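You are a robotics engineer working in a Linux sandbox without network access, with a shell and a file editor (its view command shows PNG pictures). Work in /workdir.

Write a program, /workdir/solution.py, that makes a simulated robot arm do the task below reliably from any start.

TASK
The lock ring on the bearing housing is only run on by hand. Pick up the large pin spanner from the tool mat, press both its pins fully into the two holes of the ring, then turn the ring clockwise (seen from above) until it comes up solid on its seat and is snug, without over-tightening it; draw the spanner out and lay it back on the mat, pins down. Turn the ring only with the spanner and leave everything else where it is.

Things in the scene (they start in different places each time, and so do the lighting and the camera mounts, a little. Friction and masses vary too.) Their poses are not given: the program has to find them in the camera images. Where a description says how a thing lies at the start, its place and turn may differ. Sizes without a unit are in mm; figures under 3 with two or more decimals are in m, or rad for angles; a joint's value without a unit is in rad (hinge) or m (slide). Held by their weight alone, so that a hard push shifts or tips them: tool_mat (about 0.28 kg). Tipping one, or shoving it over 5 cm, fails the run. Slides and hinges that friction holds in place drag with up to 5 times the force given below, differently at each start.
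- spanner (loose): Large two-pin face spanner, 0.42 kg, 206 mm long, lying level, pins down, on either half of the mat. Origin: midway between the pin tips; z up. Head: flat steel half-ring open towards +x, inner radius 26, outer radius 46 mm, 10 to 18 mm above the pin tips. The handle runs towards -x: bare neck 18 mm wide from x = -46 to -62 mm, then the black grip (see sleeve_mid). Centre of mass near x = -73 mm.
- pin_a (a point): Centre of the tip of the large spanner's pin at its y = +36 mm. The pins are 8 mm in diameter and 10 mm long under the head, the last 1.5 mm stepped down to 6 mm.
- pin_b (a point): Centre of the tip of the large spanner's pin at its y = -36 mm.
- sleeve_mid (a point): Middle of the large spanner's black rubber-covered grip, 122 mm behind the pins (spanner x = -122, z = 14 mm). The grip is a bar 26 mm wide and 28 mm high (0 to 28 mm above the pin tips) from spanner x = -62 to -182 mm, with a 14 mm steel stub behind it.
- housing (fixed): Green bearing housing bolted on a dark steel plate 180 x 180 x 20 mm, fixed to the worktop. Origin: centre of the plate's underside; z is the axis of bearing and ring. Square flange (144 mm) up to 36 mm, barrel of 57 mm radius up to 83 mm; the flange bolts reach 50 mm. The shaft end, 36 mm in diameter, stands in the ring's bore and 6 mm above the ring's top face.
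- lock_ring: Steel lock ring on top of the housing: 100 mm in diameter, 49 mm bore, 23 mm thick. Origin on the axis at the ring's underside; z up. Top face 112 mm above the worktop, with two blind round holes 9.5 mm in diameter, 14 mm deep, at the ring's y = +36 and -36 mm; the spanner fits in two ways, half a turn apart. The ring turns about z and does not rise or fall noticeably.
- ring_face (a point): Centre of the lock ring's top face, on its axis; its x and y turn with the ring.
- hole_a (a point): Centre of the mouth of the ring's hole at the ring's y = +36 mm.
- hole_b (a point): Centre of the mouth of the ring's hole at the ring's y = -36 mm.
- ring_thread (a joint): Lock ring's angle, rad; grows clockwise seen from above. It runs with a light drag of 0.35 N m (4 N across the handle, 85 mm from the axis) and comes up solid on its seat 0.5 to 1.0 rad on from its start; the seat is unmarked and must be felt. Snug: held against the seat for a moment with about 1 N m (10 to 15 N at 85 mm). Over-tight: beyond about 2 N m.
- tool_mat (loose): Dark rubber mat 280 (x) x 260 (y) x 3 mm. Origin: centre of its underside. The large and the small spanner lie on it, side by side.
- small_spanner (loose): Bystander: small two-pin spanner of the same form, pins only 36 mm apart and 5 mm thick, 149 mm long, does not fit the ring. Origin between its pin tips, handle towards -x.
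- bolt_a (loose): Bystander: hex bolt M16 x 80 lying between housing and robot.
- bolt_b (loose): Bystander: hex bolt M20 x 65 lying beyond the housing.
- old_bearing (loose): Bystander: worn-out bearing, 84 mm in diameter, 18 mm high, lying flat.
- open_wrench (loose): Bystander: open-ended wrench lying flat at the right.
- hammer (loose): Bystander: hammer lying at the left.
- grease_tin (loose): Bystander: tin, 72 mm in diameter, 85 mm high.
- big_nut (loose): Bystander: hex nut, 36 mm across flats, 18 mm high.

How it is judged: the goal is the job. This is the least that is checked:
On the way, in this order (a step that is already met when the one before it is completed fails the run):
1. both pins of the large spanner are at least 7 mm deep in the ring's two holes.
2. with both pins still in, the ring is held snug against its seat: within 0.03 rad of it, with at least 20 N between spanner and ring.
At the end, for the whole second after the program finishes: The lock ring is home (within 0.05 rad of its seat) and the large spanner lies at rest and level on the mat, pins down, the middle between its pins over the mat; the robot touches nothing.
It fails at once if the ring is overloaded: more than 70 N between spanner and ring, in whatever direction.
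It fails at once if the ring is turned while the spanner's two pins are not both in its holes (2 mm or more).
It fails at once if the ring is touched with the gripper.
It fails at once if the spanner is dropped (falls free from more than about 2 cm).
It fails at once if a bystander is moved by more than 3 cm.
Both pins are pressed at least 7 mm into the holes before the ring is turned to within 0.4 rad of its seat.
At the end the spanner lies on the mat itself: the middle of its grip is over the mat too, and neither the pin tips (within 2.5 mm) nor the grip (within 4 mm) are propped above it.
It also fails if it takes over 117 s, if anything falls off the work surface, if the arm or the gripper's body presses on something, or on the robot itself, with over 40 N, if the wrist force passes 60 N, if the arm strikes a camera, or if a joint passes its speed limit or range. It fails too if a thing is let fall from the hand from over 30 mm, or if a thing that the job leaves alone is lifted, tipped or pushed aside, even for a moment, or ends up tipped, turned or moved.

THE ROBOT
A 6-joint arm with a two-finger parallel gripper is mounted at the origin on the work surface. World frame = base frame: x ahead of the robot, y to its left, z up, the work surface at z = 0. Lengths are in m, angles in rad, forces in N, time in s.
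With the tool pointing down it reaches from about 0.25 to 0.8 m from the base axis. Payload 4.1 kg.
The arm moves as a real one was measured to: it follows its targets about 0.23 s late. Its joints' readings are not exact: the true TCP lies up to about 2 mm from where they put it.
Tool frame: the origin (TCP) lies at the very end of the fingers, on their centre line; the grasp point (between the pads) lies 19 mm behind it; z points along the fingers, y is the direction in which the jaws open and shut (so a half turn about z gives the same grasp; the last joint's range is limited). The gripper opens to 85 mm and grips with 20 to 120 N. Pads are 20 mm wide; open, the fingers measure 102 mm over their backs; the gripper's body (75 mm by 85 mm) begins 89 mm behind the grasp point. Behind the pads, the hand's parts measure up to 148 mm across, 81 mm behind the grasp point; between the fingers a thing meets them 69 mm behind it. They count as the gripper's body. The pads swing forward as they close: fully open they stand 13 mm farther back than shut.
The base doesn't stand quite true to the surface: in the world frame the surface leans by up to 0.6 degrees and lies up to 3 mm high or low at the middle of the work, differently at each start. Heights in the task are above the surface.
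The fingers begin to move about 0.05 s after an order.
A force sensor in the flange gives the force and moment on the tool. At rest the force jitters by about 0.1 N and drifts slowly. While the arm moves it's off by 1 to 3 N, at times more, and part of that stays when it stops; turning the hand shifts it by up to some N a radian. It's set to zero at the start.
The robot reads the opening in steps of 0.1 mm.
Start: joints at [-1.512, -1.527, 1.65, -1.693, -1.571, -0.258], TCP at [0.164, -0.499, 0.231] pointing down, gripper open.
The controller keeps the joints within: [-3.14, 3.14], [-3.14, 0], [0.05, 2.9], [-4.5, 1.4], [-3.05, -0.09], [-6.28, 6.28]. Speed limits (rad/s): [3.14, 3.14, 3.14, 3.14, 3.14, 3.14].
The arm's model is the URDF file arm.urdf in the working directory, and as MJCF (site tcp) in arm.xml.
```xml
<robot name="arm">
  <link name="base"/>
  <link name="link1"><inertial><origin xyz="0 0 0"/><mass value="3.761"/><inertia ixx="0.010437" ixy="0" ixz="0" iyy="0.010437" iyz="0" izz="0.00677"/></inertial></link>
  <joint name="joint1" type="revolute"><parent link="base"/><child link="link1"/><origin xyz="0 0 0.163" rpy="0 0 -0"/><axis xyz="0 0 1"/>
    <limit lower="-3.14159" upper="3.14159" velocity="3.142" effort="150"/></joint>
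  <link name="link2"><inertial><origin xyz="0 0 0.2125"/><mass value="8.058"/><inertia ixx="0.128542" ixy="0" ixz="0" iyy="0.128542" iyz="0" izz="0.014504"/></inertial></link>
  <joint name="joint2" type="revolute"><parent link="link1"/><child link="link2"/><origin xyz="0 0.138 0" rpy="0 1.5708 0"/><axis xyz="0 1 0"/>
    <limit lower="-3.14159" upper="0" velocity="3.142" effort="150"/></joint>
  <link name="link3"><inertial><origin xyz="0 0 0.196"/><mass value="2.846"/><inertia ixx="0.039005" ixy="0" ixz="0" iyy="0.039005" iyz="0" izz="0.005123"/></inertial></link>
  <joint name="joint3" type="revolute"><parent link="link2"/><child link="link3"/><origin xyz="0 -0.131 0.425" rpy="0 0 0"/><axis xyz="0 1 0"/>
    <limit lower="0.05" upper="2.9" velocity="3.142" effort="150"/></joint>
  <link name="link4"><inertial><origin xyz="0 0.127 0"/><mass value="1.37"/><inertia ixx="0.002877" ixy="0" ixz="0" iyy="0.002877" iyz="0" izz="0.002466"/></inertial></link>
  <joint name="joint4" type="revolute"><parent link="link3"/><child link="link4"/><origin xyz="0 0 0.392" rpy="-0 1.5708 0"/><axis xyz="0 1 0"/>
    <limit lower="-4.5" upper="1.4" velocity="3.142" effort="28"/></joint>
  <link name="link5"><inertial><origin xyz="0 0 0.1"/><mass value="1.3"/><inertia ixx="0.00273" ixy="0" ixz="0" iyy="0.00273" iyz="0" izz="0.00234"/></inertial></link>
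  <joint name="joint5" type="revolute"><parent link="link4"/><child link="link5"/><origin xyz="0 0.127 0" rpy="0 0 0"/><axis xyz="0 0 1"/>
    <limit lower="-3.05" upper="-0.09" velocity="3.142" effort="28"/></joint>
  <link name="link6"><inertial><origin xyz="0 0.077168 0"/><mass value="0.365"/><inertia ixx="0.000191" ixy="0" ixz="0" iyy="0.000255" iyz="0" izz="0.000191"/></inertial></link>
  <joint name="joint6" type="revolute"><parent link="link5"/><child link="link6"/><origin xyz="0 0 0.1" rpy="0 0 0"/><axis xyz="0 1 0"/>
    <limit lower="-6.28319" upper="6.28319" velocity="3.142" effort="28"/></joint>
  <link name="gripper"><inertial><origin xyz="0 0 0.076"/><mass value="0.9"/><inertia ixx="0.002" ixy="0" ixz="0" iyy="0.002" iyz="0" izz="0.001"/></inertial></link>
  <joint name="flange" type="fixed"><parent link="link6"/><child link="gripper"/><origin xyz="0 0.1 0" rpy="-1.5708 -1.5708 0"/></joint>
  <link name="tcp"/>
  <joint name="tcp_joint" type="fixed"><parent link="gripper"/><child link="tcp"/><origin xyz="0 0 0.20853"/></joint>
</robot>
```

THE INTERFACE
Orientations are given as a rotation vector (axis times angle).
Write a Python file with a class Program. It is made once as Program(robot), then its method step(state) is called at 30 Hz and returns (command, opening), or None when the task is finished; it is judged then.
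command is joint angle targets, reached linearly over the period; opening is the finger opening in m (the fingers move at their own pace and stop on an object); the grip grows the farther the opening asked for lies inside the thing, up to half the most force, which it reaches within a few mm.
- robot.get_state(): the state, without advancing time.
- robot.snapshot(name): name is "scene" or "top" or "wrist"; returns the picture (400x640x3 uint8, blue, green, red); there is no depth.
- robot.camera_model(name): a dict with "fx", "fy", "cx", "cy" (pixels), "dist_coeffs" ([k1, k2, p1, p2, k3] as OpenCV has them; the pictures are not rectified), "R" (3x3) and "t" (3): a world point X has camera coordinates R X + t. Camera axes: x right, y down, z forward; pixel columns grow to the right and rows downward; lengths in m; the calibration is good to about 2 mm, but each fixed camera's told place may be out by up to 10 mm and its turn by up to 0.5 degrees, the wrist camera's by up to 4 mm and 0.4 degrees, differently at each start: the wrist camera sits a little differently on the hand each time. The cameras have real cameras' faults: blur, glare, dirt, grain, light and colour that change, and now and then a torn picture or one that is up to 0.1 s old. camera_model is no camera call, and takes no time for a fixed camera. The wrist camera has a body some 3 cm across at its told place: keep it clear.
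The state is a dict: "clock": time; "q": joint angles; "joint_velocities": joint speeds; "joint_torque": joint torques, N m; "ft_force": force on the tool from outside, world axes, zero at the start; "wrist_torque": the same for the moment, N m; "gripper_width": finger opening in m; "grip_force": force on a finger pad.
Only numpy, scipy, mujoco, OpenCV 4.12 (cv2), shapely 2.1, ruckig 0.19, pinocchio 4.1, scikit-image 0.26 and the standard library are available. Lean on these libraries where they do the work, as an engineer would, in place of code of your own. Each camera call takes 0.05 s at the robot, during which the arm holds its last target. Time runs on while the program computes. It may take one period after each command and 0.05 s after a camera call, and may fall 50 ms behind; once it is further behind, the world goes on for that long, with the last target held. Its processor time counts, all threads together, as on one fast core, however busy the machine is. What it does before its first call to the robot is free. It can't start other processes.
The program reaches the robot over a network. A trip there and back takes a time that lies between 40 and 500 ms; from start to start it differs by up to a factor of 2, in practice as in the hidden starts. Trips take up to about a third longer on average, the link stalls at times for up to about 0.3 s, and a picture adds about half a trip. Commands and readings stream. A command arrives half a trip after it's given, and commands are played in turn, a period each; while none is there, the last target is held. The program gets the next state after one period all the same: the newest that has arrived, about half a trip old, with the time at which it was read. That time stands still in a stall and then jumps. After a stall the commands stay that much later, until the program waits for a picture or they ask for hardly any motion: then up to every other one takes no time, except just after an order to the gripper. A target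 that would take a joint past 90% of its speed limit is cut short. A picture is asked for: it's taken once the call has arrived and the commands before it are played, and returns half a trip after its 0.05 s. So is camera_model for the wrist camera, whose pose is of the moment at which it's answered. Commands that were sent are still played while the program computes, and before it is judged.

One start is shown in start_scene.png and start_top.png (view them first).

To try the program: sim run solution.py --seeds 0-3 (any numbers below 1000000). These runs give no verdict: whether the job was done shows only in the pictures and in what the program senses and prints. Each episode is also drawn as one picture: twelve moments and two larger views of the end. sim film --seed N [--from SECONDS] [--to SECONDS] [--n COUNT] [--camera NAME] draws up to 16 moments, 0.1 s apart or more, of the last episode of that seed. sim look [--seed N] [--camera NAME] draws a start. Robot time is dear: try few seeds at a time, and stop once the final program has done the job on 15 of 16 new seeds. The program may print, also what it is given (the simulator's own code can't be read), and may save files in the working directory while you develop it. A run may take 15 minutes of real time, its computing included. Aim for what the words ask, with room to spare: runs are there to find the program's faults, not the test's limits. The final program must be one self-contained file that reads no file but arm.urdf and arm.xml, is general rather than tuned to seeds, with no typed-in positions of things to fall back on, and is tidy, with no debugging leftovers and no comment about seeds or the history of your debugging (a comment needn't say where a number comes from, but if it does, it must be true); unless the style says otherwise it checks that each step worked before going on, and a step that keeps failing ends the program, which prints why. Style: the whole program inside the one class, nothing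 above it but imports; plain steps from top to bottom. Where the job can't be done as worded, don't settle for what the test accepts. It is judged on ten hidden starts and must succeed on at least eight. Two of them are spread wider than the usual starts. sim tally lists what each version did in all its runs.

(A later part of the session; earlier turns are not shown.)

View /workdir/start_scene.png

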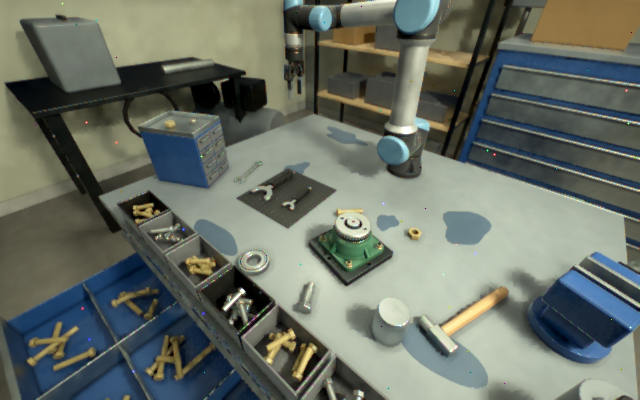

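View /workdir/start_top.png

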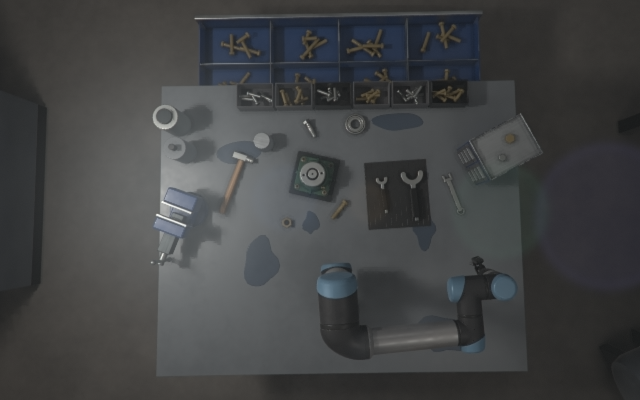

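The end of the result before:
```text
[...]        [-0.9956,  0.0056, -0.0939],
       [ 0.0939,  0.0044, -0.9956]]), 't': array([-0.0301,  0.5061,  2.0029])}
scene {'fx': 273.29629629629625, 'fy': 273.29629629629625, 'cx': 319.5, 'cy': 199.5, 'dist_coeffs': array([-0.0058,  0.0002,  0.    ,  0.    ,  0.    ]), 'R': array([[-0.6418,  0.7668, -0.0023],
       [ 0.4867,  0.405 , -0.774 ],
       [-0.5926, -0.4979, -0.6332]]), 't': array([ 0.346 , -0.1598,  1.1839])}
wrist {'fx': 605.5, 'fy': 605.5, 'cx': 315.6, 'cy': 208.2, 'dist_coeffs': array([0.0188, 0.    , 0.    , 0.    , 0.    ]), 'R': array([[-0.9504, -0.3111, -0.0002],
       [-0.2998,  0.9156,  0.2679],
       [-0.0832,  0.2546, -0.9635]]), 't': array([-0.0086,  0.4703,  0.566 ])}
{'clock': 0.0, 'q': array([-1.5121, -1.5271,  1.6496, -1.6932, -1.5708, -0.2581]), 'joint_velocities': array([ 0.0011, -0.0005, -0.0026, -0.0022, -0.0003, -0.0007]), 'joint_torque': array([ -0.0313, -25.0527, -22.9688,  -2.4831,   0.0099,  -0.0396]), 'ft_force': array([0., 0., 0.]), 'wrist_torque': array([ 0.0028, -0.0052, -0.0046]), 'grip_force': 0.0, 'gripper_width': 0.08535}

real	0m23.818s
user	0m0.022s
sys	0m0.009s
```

```bash
cd /workdir; cat > /tmp/a.py <<'E'
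import pickle,glob,numpy as np,mujoco,cv2
np.set_printoptions(precision=4,suppress=True)
m=mujoco.MjModel.from_xml_path('arm.xml');D=mujoco.MjData(m)
ks=[478527,206577,590090,470961,332639,420150,658677,456226,795611,309117,609543,300530]
out=[]
for k in ks:
    d=pickle.load(open(f'd/p0_{k}.pkl','rb'))
    D.qpos[:]=d['st']['q'];mujoco.mj_kinematics(m,D)
    p=D.site_xpos[0];R=D.site_xmat[0].reshape(3,3)
    c=d['wrist'][1]
    if k in ks[:2]: print(p,R,'\ncam in tool',R.T@(-c['R'].T@c['t']-p),'\n',R.T@c['R'].T)
    c=d['top'][1]
    xs=np.arange(0.85,0.2,-0.002);ys=np.arange(0.45,-0.55,-0.002)
    X,Y=np.meshgrid(xs,ys,indexing='ij');P=np.stack([X,Y,0*X+0.02],-1).reshape(-1,3)
    uv=cv2.projectPoints(P,cv2.Rodrigues(c['R'])[0],c['t'],np.array([[c['fx'],0,c['cx']],[0,c['fy'],c['cy']],[0,0,1]]),c['dist_coeffs'])[0].reshape(*X.shape,2).astype(np.float32)
    out.append(cv2.remap(np.median(d['top'][0],0).astype(np.uint8),uv,None,cv2.INTER_CUBIC))
cv2.imwrite('/tmp/m.png',np.vstack([np.hstack(out[i:i+3]) for i in range(0,12,3)]))
E
python /tmp/a.py
```

View /tmp/m.png

```text
[ 0.1635 -0.4989  0.2311] [[ 0.3116 -0.9502 -0.    ]
 [-0.9502 -0.3116  0.0001]
 [-0.0001 -0.     -1.    ]] 
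cam in tool [ 0.0797  0.0089 -0.1882] 
 [[-0.0005 -0.9635 -0.2677]
 [ 1.     -0.0004 -0.0003]
 [ 0.0002 -0.2677  0.9635]]
[ 0.1636 -0.4989  0.2311] [[ 0.3115 -0.9502 -0.    ]
 [-0.9502 -0.3115  0.0001]
 [-0.0001 -0.     -1.    ]] 
cam in tool [ 0.0797  0.0089 -0.1882] 
 [[-0.0004 -0.9635 -0.2678]
 [ 1.     -0.0004 -0.0003]
 [ 0.0002 -0.2678  0.9635]]
```

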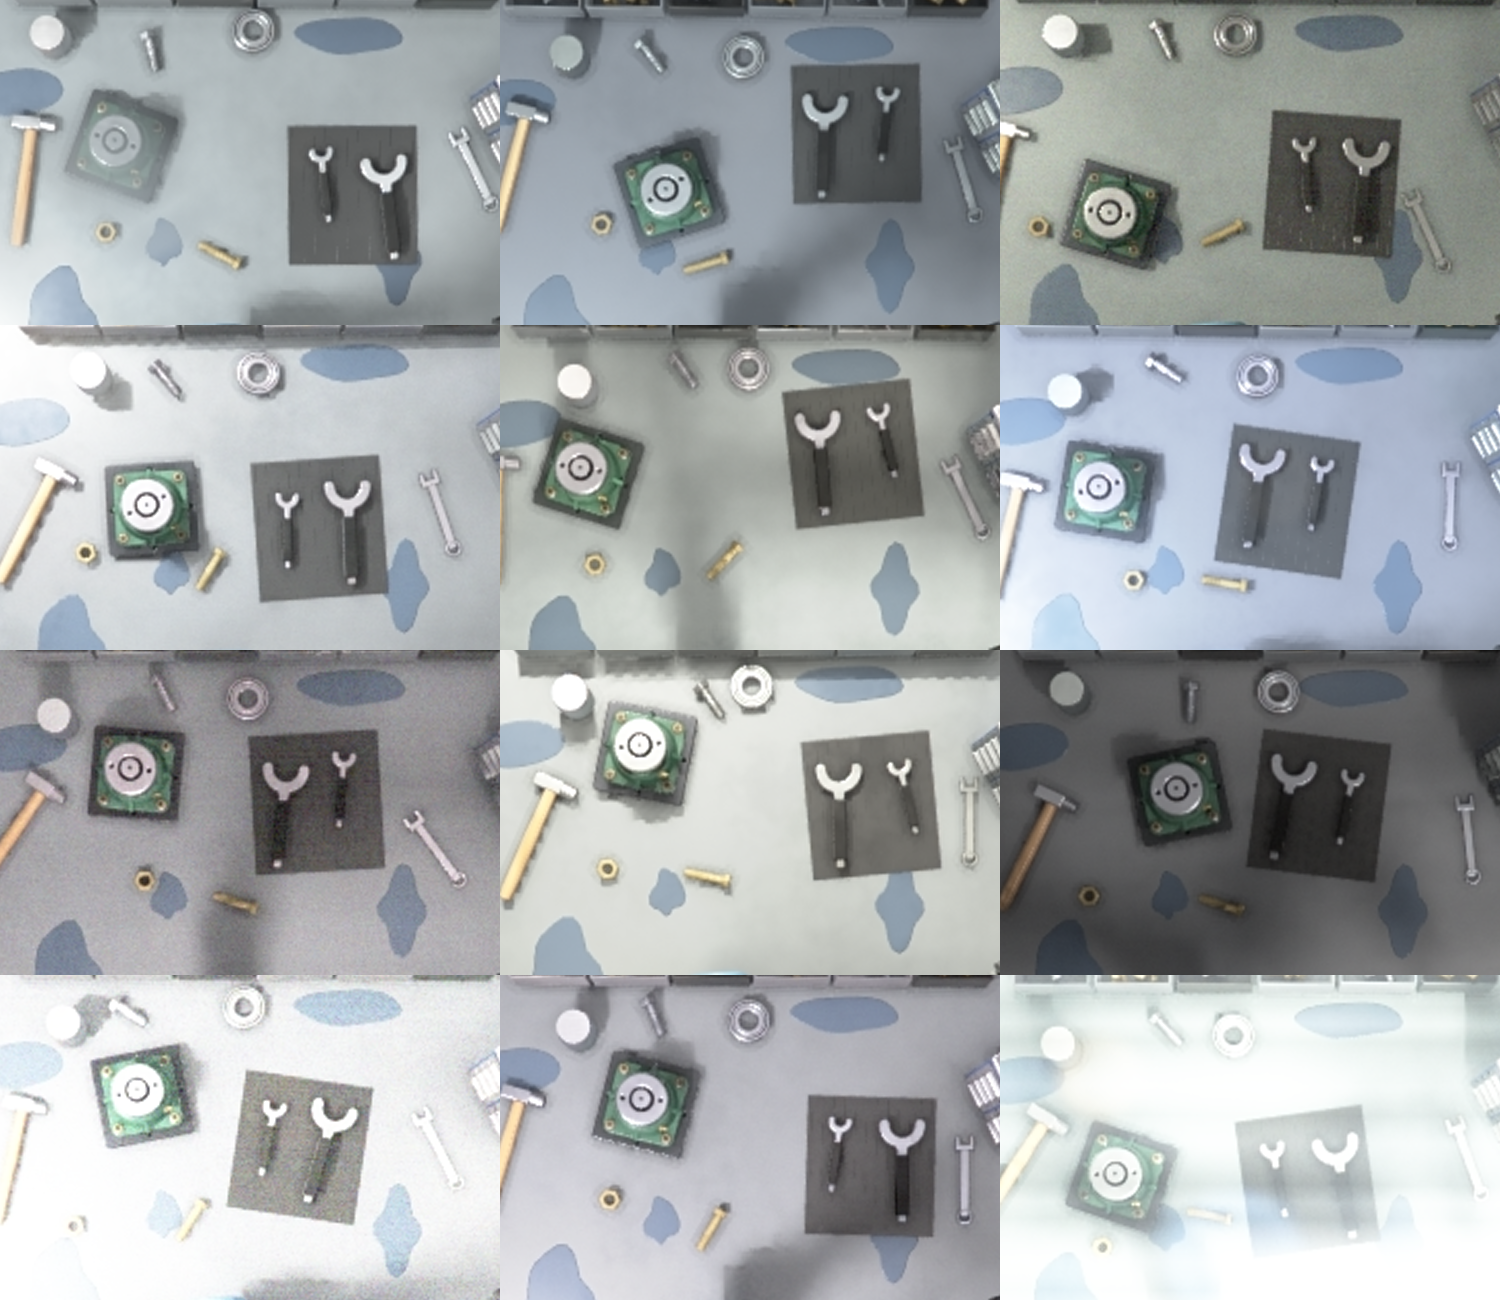

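```bash
cd /workdir; cat > base.py <<'E'
import cv2
import mujoco
import numpy as np
from scipy.ndimage import gaussian_filter1d, map_coordinates
from scipy.optimize import least_squares
from scipy.spatial.transform import Rotation


class Base:
    DT = 1 / 30
    def __init__(self, robot):
        self.robot = robot
        cv2.setNumThreads(1)
        self.model = mujoco.MjModel.from_xml_path("arm.xml")
        self.data = mujoco.MjData(self.model)
        self.q = None
        self.opening = 0.085
        self.job = self.run()

    def step(self, state):
        self.state = state
        if self.q is None:
            self.q = np.array(state["q"])
        try:
            next(self.job)
        except StopIteration:
            return None
        return self.q.copy(), self.opening

    def fk(self, q):
        self.data.qpos[:] = q
        mujoco.mj_kinematics(self.model, self.data)
        return self.data.site_xpos[0].copy(), self.data.site_xmat[0].reshape(3, 3).copy()

    def ik(self, p, R):
        q = self.q.copy()
        jac = np.zeros((6, 6))
        for _ in range(20):
            p0, R0 = self.fk(q)
            err = np.r_[p - p0, Rotation.from_matrix(R @ R0.T).as_rotvec()]
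            if np.abs(err).max() < 1e-6:
                return q
            mujoco.mj_comPos(self.model, self.data)
            mujoco.mj_jacSite(self.model, self.data, jac[:3], jac[3:], 0)
            q += np.linalg.solve(jac, err)
        raise RuntimeError("out of reach")

    @staticmethod
    def rot(axis, a):
        return Rotation.from_euler(axis, a).as_matrix()

    def down(self, yaw):
        return self.rot("z", yaw) @ np.diag([1.0, -1.0, -1.0])

    def move(self, p, R, speed=0.25, spin=0.9):
        p0, R0 = self.fk(self.q)
        turn = Rotation.from_matrix(R @ R0.T).as_rotvec()
        T = 0.4 + max(np.linalg.norm(p - p0) / speed, np.linalg.norm(turn) / spin)
        for u in np.linspace(0, 1, int(T / self.DT) + 1)[1:]:
            s = u**3 * (10 - 15 * u + 6 * u * u)
            self.q = self.ik(p0 + s * (p - p0), Rotation.from_rotvec(s * turn).as_matrix() @ R0)
            yield

    def wait(self, t):
        for _ in range(round(t / self.DT)):
            yield

    @staticmethod
    def project(cam, X):
        c = X @ cam["R"].T + cam["t"]
        xy = c[..., :2] / c[..., 2:]
        r2 = (xy**2).sum(-1, keepdims=True)
        k = cam["dist_coeffs"]
        return xy * (1 + r2 * (k[0] + r2 * (k[1] + r2 * k[4]))) * [cam["fx"], cam["fy"]] + [cam["cx"], cam["cy"]]

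    @staticmethod
    def ring_look(x, y):
        r = np.hypot(x, y)
        steel = (r < 0.050) & ~((r > 0.018) & (r < 0.0245)) & (np.hypot(x, abs(y) - 0.036) > 0.00475)
        return steel * 1.0, r < 0.085

    @staticmethod
    def spanner_look(x, y):
        r = np.hypot(x, y)
        head = (r > 0.026) & (r < 0.046) & (x < 0) | (np.hypot(x, abs(y) - 0.036) < 0.010)
        neck = (x > -0.062) & (x < -0.040) & (abs(y) < 0.009)
        grip = (x > -0.182) & (x < -0.062) & (abs(y) < 0.013)
        stub = (x > -0.196) & (x < -0.182) & (abs(y) < 0.008)
        return (head | neck | stub) - 0.2 * grip, (r < 0.06) | (x > -0.2) & (x < 0) & (abs(y) < 0.03)

    def match(self, img, cam, look, centre, half, z, res, yaws, size):
        gx = centre[0] + np.arange(-half[0] - size, half[0] + size, res)
        gy = centre[1] + np.arange(-half[1] - size, half[1] + size, res)
        X, Y = np.meshgrid(gx, gy, indexing="ij")
        uv = self.project(cam, np.dstack([X, Y, np.full_like(X, z)])).astype(np.float32)
        flat = cv2.remap(img, uv, None, cv2.INTER_LINEAR, borderMode=cv2.BORDER_REPLICATE)
        n = int(size / res)
        u, v = np.mgrid[-n:n + 1, -n:n + 1] * res
        sc = []
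        for yaw in yaws:
            c, s = np.cos(yaw), np.sin(yaw)
            t, m = look(c * u + s * v, c * v - s * u)
            sc.append(np.nan_to_num(cv2.matchTemplate(flat, t.astype(np.float32), cv2.TM_CCOEFF_NORMED, mask=m.astype(np.float32)),posinf=0,neginf=0))
        sc = np.array(sc)
        sc[sc>1]=0
        out=[]
        for _ in range(2):
            k, i, j = np.unravel_index(sc.argmax(), sc.shape)
            out.append((np.array([gx[i + n], gy[j + n], z, yaws[k]]), sc[k, i, j]))
            w=int(0.04/res); sc[:,max(i-w,0):i+w,max(j-w,0):j+w]=0
        return out
E
cat > /tmp/b.py <<'E'
import sys;sys.path.insert(0,'/workdir')
from base import *
import pickle,time
np.set_printoptions(precision=3,suppress=True)
ks=[478527,206577,590090,470961,332639,420150,658677,456226,795611,309117,609543,300530]
b=Base(None)
for k in ks:
    d=pickle.load(open(f'd/p0_{k}.pkl','rb'))
    for n in ['top','scene']:
        g=d[n][0][0].astype(np.float32).mean(2);c=d[n][1]
        t=time.time()
        r=b.match(g,c,b.ring_look,(0.55,0),(0.3,0.55),0.112,0.004,np.arange(-1.57,1.57,0.4),0.09)
        s=b.match(g,c,b.spanner_look,(0.55,0),(0.3,0.55),0.021,0.004,np.arange(-3.14,3.14,0.1),0.2)
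        print(n[:3],*[f'{a} {v:.2f}' for a,v in r+s],round(time.time()-t,2))
E
python /tmp/b.py
```

```text
Traceback (most recent call last):
  File "/tmp/b.py", line 6, in <module>
    b=Base(None)
  File "/workdir/base.py", line 18, in __init__
    self.job = self.run()
               ^^^^^^^^
AttributeError: 'Base' object has no attribute 'run'
```

```bash
cd /workdir; printf '\n    def run(self):\n        yield\n' >> base.py; python /tmp/b.py
```

```text
top [ 0.556  0.208  0.112 -0.37 ] 0.70 [ 0.28  -0.256  0.112 -1.17 ] 0.50 [ 0.526 -0.314  0.021  0.16 ] 0.89 [ 0.262 -0.274  0.021 -3.14 ] 0.55 0.75
sce [0.744 0.328 0.112 0.83 ] 0.46 [ 0.848 -0.516  0.112  0.03 ] 0.45 [ 0.514 -0.322  0.021  0.06 ] 0.71 [ 0.274 -0.266  0.021 -2.54 ] 0.55 0.72
top [0.464 0.112 0.112 0.43 ] 0.82 [ 0.728  0.328  0.112 -1.17 ] 0.44 [ 0.65  -0.198  0.021 -0.04 ] 0.91 [ 0.61   0.502  0.021 -0.64 ] 0.49 0.73
sce [0.744 0.284 0.112 0.03 ] 0.48 [0.484 0.096 0.112 0.83 ] 0.46 [ 0.674 -0.21   0.021 -0.04 ] 0.79 [ 0.618 -0.442  0.021 -1.44 ] 0.51 0.74
top [0.42  0.22  0.112 0.03 ] 0.83 [ 0.764  0.336  0.112 -1.17 ] 0.48 [ 0.562 -0.282  0.021 -0.14 ] 0.83 [ 0.786  0.298  0.021 -2.34 ] 0.49 0.73
sce [ 0.472 -0.376  0.112 -1.57 ] 0.43 [ 0.848 -0.472  0.112 -0.37 ] 0.43 [ 0.558 -0.262  0.021 -0.04 ] 0.71 [ 0.658  0.486  0.021 -1.54 ] 0.50 0.73
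top [0.484 0.148 0.112 0.43 ] 0.83 [ 0.456 -0.012  0.112  0.43 ] 0.48 [ 0.53  -0.242  0.021  0.06 ] 0.89 [0.386 0.002 0.021 1.66 ] 0.51 0.74
sce [0.588 0.072 0.112 0.03 ] 0.45 [ 0.848 -0.504  0.112 -0.37 ] 0.42 [ 0.542 -0.222  0.021 -0.04 ] 0.68 [0.434 0.034 0.021 1.66 ] 0.49 0.74
top [0.552 0.272 0.112 0.03 ] 0.81 [ 0.26  -0.16   0.112 -0.37 ] 0.62 [ 0.666 -0.186  0.021  0.06 ] 0.89 [0.71  0.314 0.021 3.06 ] 0.54 0.73
sce [ 0.74   0.272  0.112 -1.57 ] 0.52 [ 0.792  0.392  0.112 -1.57 ] 0.50 [ 0.662 -0.198  0.021  0.06 ] 0.82 [ 0.702  0.258  0.021 -0.44 ] 0.54 0.75
top [0.516 0.24  0.112 0.43 ] 0.78 [0.712 0.324 0.112 1.23 ] 0.44 [ 0.598 -0.074  0.021 -0.14 ] 0.83 [ 0.29   0.238  0.021 -0.64 ] 0.48 0.73
sce [ 0.848 -0.512  0.112 -1.17 ] 0.45 [ 0.424 -0.056  0.112 -1.17 ] 0.43 [ 0.602 -0.082  0.021 -0.14 ] 0.86 [0.698 0.29  0.021 0.16 ] 0.53 0.7
top [0.6   0.18  0.112 0.03 ] 0.82 [0.712 0.344 0.112 1.23 ] 0.47 [ 0.614 -0.122  0.021 -0.14 ] 0.87 [0.35  0.094 0.021 1.36 ] 0.51 0.72
sce [ 0.812  0.268  0.112 -1.17 ] 0.49 [0.712 0.328 0.112 0.03 ] 0.45 [ 0.618 -0.118  0.021 -0.14 ] 0.80 [0.738 0.322 0.021 1.16 ] 0.52 0.71
top [0.644 0.16  0.112 0.03 ] 0.79 [ 0.6    0.3    0.112 -1.17 ] 0.48 [ 0.614 -0.226  0.021  0.06 ] 0.89 [ 0.73   0.322  0.021 -2.74 ] 0.52 0.74
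sce [ 0.728  0.316  0.112 -0.77 ] 0.47 [0.8   0.408 0.112 0.43 ] 0.43 [ 0.598 -0.218  0.021 -0.04 ] 0.79 [0.734 0.122 0.021 3.06 ] 0.54 0.74
top [0.564 0.092 0.112 0.03 ] 0.86 [ 0.248 -0.236  0.112  0.43 ] 0.52 [ 0.626 -0.138  0.021 -0.24 ] 0.87 [0.558 0.446 0.021 2.56 ] 0.51 0.75
sce [0.572 0.1   0.112 0.03 ] 0.74 [ 0.38  -0.336  0.112 -1.17 ] 0.48 [ 0.634 -0.13   0.021 -0.24 ] 0.73 [ 0.718  0.286  0.021 -2.34 ] 0.51 0.73
top [0.608 0.168 0.112 0.43 ] 0.72 [ 0.296 -0.252  0.112 -0.77 ] 0.43 [ 0.582 -0.218  0.021 -0.24 ] 0.82 [0.55  0.038 0.021 1.36 ] 0.47 0.73
sce [ 0.848 -0.488  0.112  0.03 ] 0.46 [ 0.416 -0.132  0.112 -1.57 ] 0.45 [ 0.574 -0.214  0.021 -0.34 ] 0.78 [0.742 0.274 0.021 0.56 ] 0.53 0.72
top [0.592 0.16  0.112 0.03 ] 0.78 [0.736 0.176 0.112 0.43 ] 0.51 [ 0.55  -0.354  0.021 -0.04 ] 0.88 [ 0.626  0.51   0.021 -0.54 ] 0.48 0.77
sce [ 0.732  0.308  0.112 -0.77 ] 0.47 [ 0.312 -0.152  0.112 -0.77 ] 0.43 [ 0.554 -0.35   0.021 -0.04 ] 0.73 [0.758 0.266 0.021 0.86 ] 0.53 0.74
top [0.448 0.208 0.112 0.03 ] 0.85 [ 0.672  0.512  0.112 -1.17 ] 0.48 [ 0.518 -0.218  0.021  0.16 ] 0.56 [ 0.722  0.302  0.021 -0.74 ] 0.47 0.73
sce [0.464 0.204 0.112 0.03 ] 0.75 [ 0.276 -0.204  0.112  0.43 ] 0.48 [ 0.534 -0.222  0.021  0.16 ] 0.83 [0.33  0.022 0.021 1.86 ] 0.53 0.74
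```

```bash
cd /workdir; cat base.py > probe1.py; cat >> probe1.py <<'E'

import pickle
class Program(Base):
    def view(self, target, R, dist):
        Rc = R @ self.Rc
        p = target - Rc[:, 2] * dist - R @ self.pc
        yield from self.move(p, R)
        yield from self.wait(0.5)
        im = self.robot.snapshot('wrist'); st=self.robot.get_state()
        im2 = self.robot.snapshot('wrist')
        cam = self.robot.camera_model('wrist')
        self.log.append(dict(im=im, im2=im2, cam=cam, st=st, st2=self.robot.get_state(), qc=self.q.copy(), target=target))
        print(st['clock'], p.round(3), (st['q']-self.q).round(5))
    def run(self):
        r=self.robot; self.log=[]
        c=r.camera_model('top'); g=r.snapshot('top').astype(np.float32).mean(2)
        w=r.camera_model('wrist'); p,R=self.fk(r.get_state()['q'])
        self.Rc=R.T@w['R'].T; self.pc=R.T@(-w['R'].T@w['t']-p)
        ring=self.match(g,c,self.ring_look,(0.55,0),(0.3,0.55),0.112,0.004,np.arange(-1.57,1.57,0.4),0.09)[0][0]
        sp=self.match(g,c,self.spanner_look,(0.55,0),(0.3,0.55),0.021,0.004,np.arange(-1,1,0.1),0.2)[0][0]
        yield from self.view(sp[:3]+self.rot('z',sp[3])@[-0.08,0,0], self.down(sp[3]), 0.42)
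        yield from self.view(sp[:3]+self.rot('z',sp[3])@[-0.04,0,0], self.down(sp[3]), 0.24)
        yield from self.view(sp[:3]+self.rot('z',sp[3])@[-0.08,0,0], self.down(sp[3]), 0.40)
        yield from self.view(ring[:3], self.down(0), 0.32)
        yield from self.view(ring[:3], self.down(0)@self.rot('x',0.4), 0.27)
        yield from self.view(ring[:3], self.down(0)@self.rot('x',-0.4), 0.27)
        yield from self.view(ring[:3], self.down(1.0), 0.25)
        yield from self.view(ring[:3], self.down(-1.0), 0.25)
        yield from self.view(ring[:3], self.down(0), 0.23)
        pickle.dump((ring,sp,self.log),open(f"d/p1_{int(abs(c['t'][0])*1e7)}.pkl",'wb'))
E
sim run probe1.py --seeds 0-3; sim run probe1.py --seeds 8-11 | grep -v '^    '; python -c "
import pickle,glob,numpy as np,cv2
rows=[]
for k in [478527,206577,590090,470961,795611,309117,609543,300530]:
    L=pickle.load(open(f'd/p1_{k}.pkl','rb'))[2]
    rows.append(np.hstack([L[i]['im'] for i in (0,1,8)]))
cv2.imwrite('/tmp/m.png',np.vstack(rows[:4]));cv2.imwrite('/tmp/m2.png',np.vstack(rows[4:]))"
```

View /tmp/m.png

View /tmp/m2.png

```text
seed 0: ran (31.75 s, 0.3 s of it while the program computed)
  peaks (forces smoothed over 0.04 s; joint_speed as a share of its limit): {'wrist_N': 0.92, 'joint_speed': 0.46}
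  printed:
    3.6917 [ 0.478 -0.31   0.237] [-1.3e-04 -6.0e-05  8.0e-05 -3.0e-05 -1.0e-05  1.4e-04]
    6.5583 [ 0.47  -0.311  0.064] [ 1.0e-05 -5.0e-05 -6.0e-05  1.2e-04  2.0e-05  1.0e-05]
    9.15 [ 0.473 -0.31   0.218] [ 1.0e-05  3.0e-05  1.5e-04 -1.7e-04 -2.0e-05  0.0e+00]
    13.3833 [0.562 0.217 0.232] [-7.e-05 -1.e-05  7.e-05 -0.e+00  4.e-05 -4.e-05]
    15.8333 [0.549 0.188 0.182] [ 2.1e-04  4.0e-05 -1.8e-04  6.0e-05 -3.4e-04  2.5e-04]
    18.8 [0.549 0.244 0.175] [-1.5e-04 -9.0e-05  8.0e-05 -1.0e-04  2.0e-04 -1.4e-04]
    22.0167 [0.542 0.202 0.165] [ 3.0e-05 -1.0e-05  1.0e-05 -2.0e-05 -1.0e-04  2.6e-04]
    26.325 [0.557 0.223 0.165] [-1.0e-05  1.0e-05  2.0e-05 -0.0e+00  2.0e-05 -2.4e-04]
    29.5417 [0.538 0.217 0.145] [-2.0e-05  3.0e-05 -1.0e-04  3.0e-05  0.0e+00  8.2e-04]
seed 1: ran (29.29 s, 0.3 s of it while the program computed)
  peaks (forces smoothed over 0.04 s; joint_speed as a share of its limit): {'wrist_N': 0.91, 'joint_speed': 0.49}
  printed:
    4.1333 [ 0.603 -0.189  0.237] [-6.e-05 -9.e-05  1.e-04 -1.e-05  1.e-05  0.e+00]
    6.6833 [ 0.595 -0.189  0.064] [-3.0e-05 -3.0e-05 -1.0e-04  1.7e-04  2.0e-05 -0.0e+00]
    9.175 [ 0.597 -0.189  0.218] [-2.0e-05  1.0e-05  1.7e-04 -2.2e-04  1.0e-05 -1.0e-05]
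    12.3417 [0.47  0.121 0.232] [-8.0e-05  3.0e-05 -1.0e-05  0.0e+00 -3.0e-05 -1.2e-04]
    14.575 [0.457 0.092 0.182] [ 4.2e-04 -2.0e-05 -2.3e-04 -1.0e-04 -4.9e-04  5.4e-04]
    17.2833 [0.457 0.148 0.175] [-0.00032 -0.00015  0.00014 -0.00017  0.00044 -0.0004 ]
    20.3083 [0.45  0.106 0.165] [ 1.2e-04  2.0e-05 -0.0e+00 -7.0e-05 -1.1e-04  3.6e-04]
    24.2917 [0.465 0.128 0.165] [-1.0e-05  1.0e-05  2.0e-05 -1.0e-05 -2.0e-05 -1.7e-04]
    27.2667 [0.446 0.121 0.145] [-2.0e-05  1.0e-05 -2.0e-05 -0.0e+00  0.0e+00  1.7e-04]
seed 2: ran (33.24 s, 0.3 s of it while the program computed)
  peaks (forces smoothed over 0.04 s; joint_speed as a share of its limit): {'wrist_N': 0.88, 'joint_speed': 0.48}
  printed:
    4.0167 [ 0.516 -0.269  0.237] [-6.e-05 -3.e-05  5.e-05 -3.e-05  2.e-05  4.e-05]
    6.9333 [ 0.508 -0.268  0.064] [ 1.0e-05 -7.0e-05 -1.1e-04  1.7e-04 -1.0e-05  1.0e-05]
    9.8667 [ 0.511 -0.268  0.218] [-1.0e-05  3.0e-05  1.4e-04 -1.6e-04  1.0e-05 -0.0e+00]
    13.9667 [0.426 0.229 0.232] [-9.e-05 -5.e-05  6.e-05  1.e-05  3.e-05 -8.e-05]
    16.6417 [0.413 0.2   0.182] [ 1.9e-04  3.0e-05 -1.5e-04 -1.0e-05 -2.0e-04  2.3e-04]
    19.7167 [0.413 0.256 0.175] [-0.00014 -0.00014  0.00014 -0.00017  0.00024 -0.00021]
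    23.2 [0.406 0.214 0.165] [ 7.0e-05 -2.0e-05 -4.0e-05  1.0e-05 -7.0e-05  1.7e-04]
    27.5667 [0.421 0.236 0.165] [ 1.e-05 -1.e-05 -2.e-05  1.e-05 -2.e-05 -2.e-04]
    30.9917 [0.402 0.229 0.145] [-1.e-05  1.e-05 -1.e-05  1.e-05  3.e-05  4.e-05]
seed 3: ran (31.7 s, 0.3 s of it while the program computed)
  peaks (forces smoothed over 0.04 s; joint_speed as a share of its limit): {'wrist_N': 0.91, 'joint_speed': 0.47}
  printed:
    3.8917 [ 0.482 -0.238  0.237] [-4.e-05 -5.e-05  2.e-05 -4.e-05 -2.e-05  6.e-05]
    6.7083 [ 0.474 -0.239  0.064] [-2.0e-05 -7.0e-05 -1.1e-04  1.4e-04 -1.0e-05 -2.0e-05]
    9.575 [ 0.477 -0.238  0.218] [-2.0e-05  4.0e-05  1.0e-04 -1.2e-04  4.0e-05 -2.0e-05]
    13.1833 [0.49  0.157 0.232] [-1.2e-04 -6.0e-05  5.0e-05 -1.0e-05  0.0e+00 -1.6e-04]
    15.7 [0.477 0.128 0.182] [ 2.1e-04  2.0e-05 -1.2e-04 -1.0e-05 -2.2e-04  2.1e-04]
    18.7083 [0.477 0.184 0.175] [-1.2e-04 -1.0e-04  6.0e-05 -7.0e-05  2.1e-04 -1.3e-04]
    21.9583 [0.47  0.142 0.165] [ 5.e-05  1.e-05  1.e-05 -2.e-05 -5.e-05  2.e-04]
    26.2917 [0.485 0.164 0.165] [ 1.e-05  2.e-05  3.e-05  2.e-05  1.e-05 -4.e-05]
    29.5083 [0.466 0.157 0.145] [-4.0e-05  1.0e-05 -0.0e+00 -2.0e-05 -1.0e-05  2.2e-04]
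seed 0 drawn, picture: /workdir/pics/film_16_0.png
seed 1 drawn, picture: /workdir/pics/film_16_1.png
seed 2 drawn, picture: /workdir/pics/film_16_2.png
seed 3 drawn, picture: /workdir/pics/film_16_3.png
4 run
seed 8: ran (30.51 s, 0.28 s of it while the program computed)
  peaks (forces smoothed over 0.04 s; joint_speed as a share of its limit): {'wrist_N': 1.64, 'joint_speed': 0.46}
  printed:
seed 9: ran (28.79 s, 0.29 s of it while the program computed)
  peaks (forces smoothed over 0.04 s; joint_speed as a share of its limit): {'wrist_N': 0.9, 'joint_speed': 0.45}
  printed:
seed 10: ran (33.96 s, 0.29 s of it while the program computed)
  peaks (forces smoothed over 0.04 s; joint_speed as a share of its limit): {'wrist_N': 0.88, 'joint_speed': 0.46}
  printed:
seed 11: ran (29.27 s, 0.29 s of it while the program computed)
  peaks (forces smoothed over 0.04 s; joint_speed as a share of its limit): {'wrist_N': 0.88, 'joint_speed': 0.48}
  printed:
seed 8 drawn, picture: /workdir/pics/film_20_8.png
seed 9 drawn, picture: /workdir/pics/film_20_9.png
seed 10 drawn, picture: /workdir/pics/film_20_10.png
seed 11 drawn, picture: /workdir/pics/film_20_11.png
4 run
```

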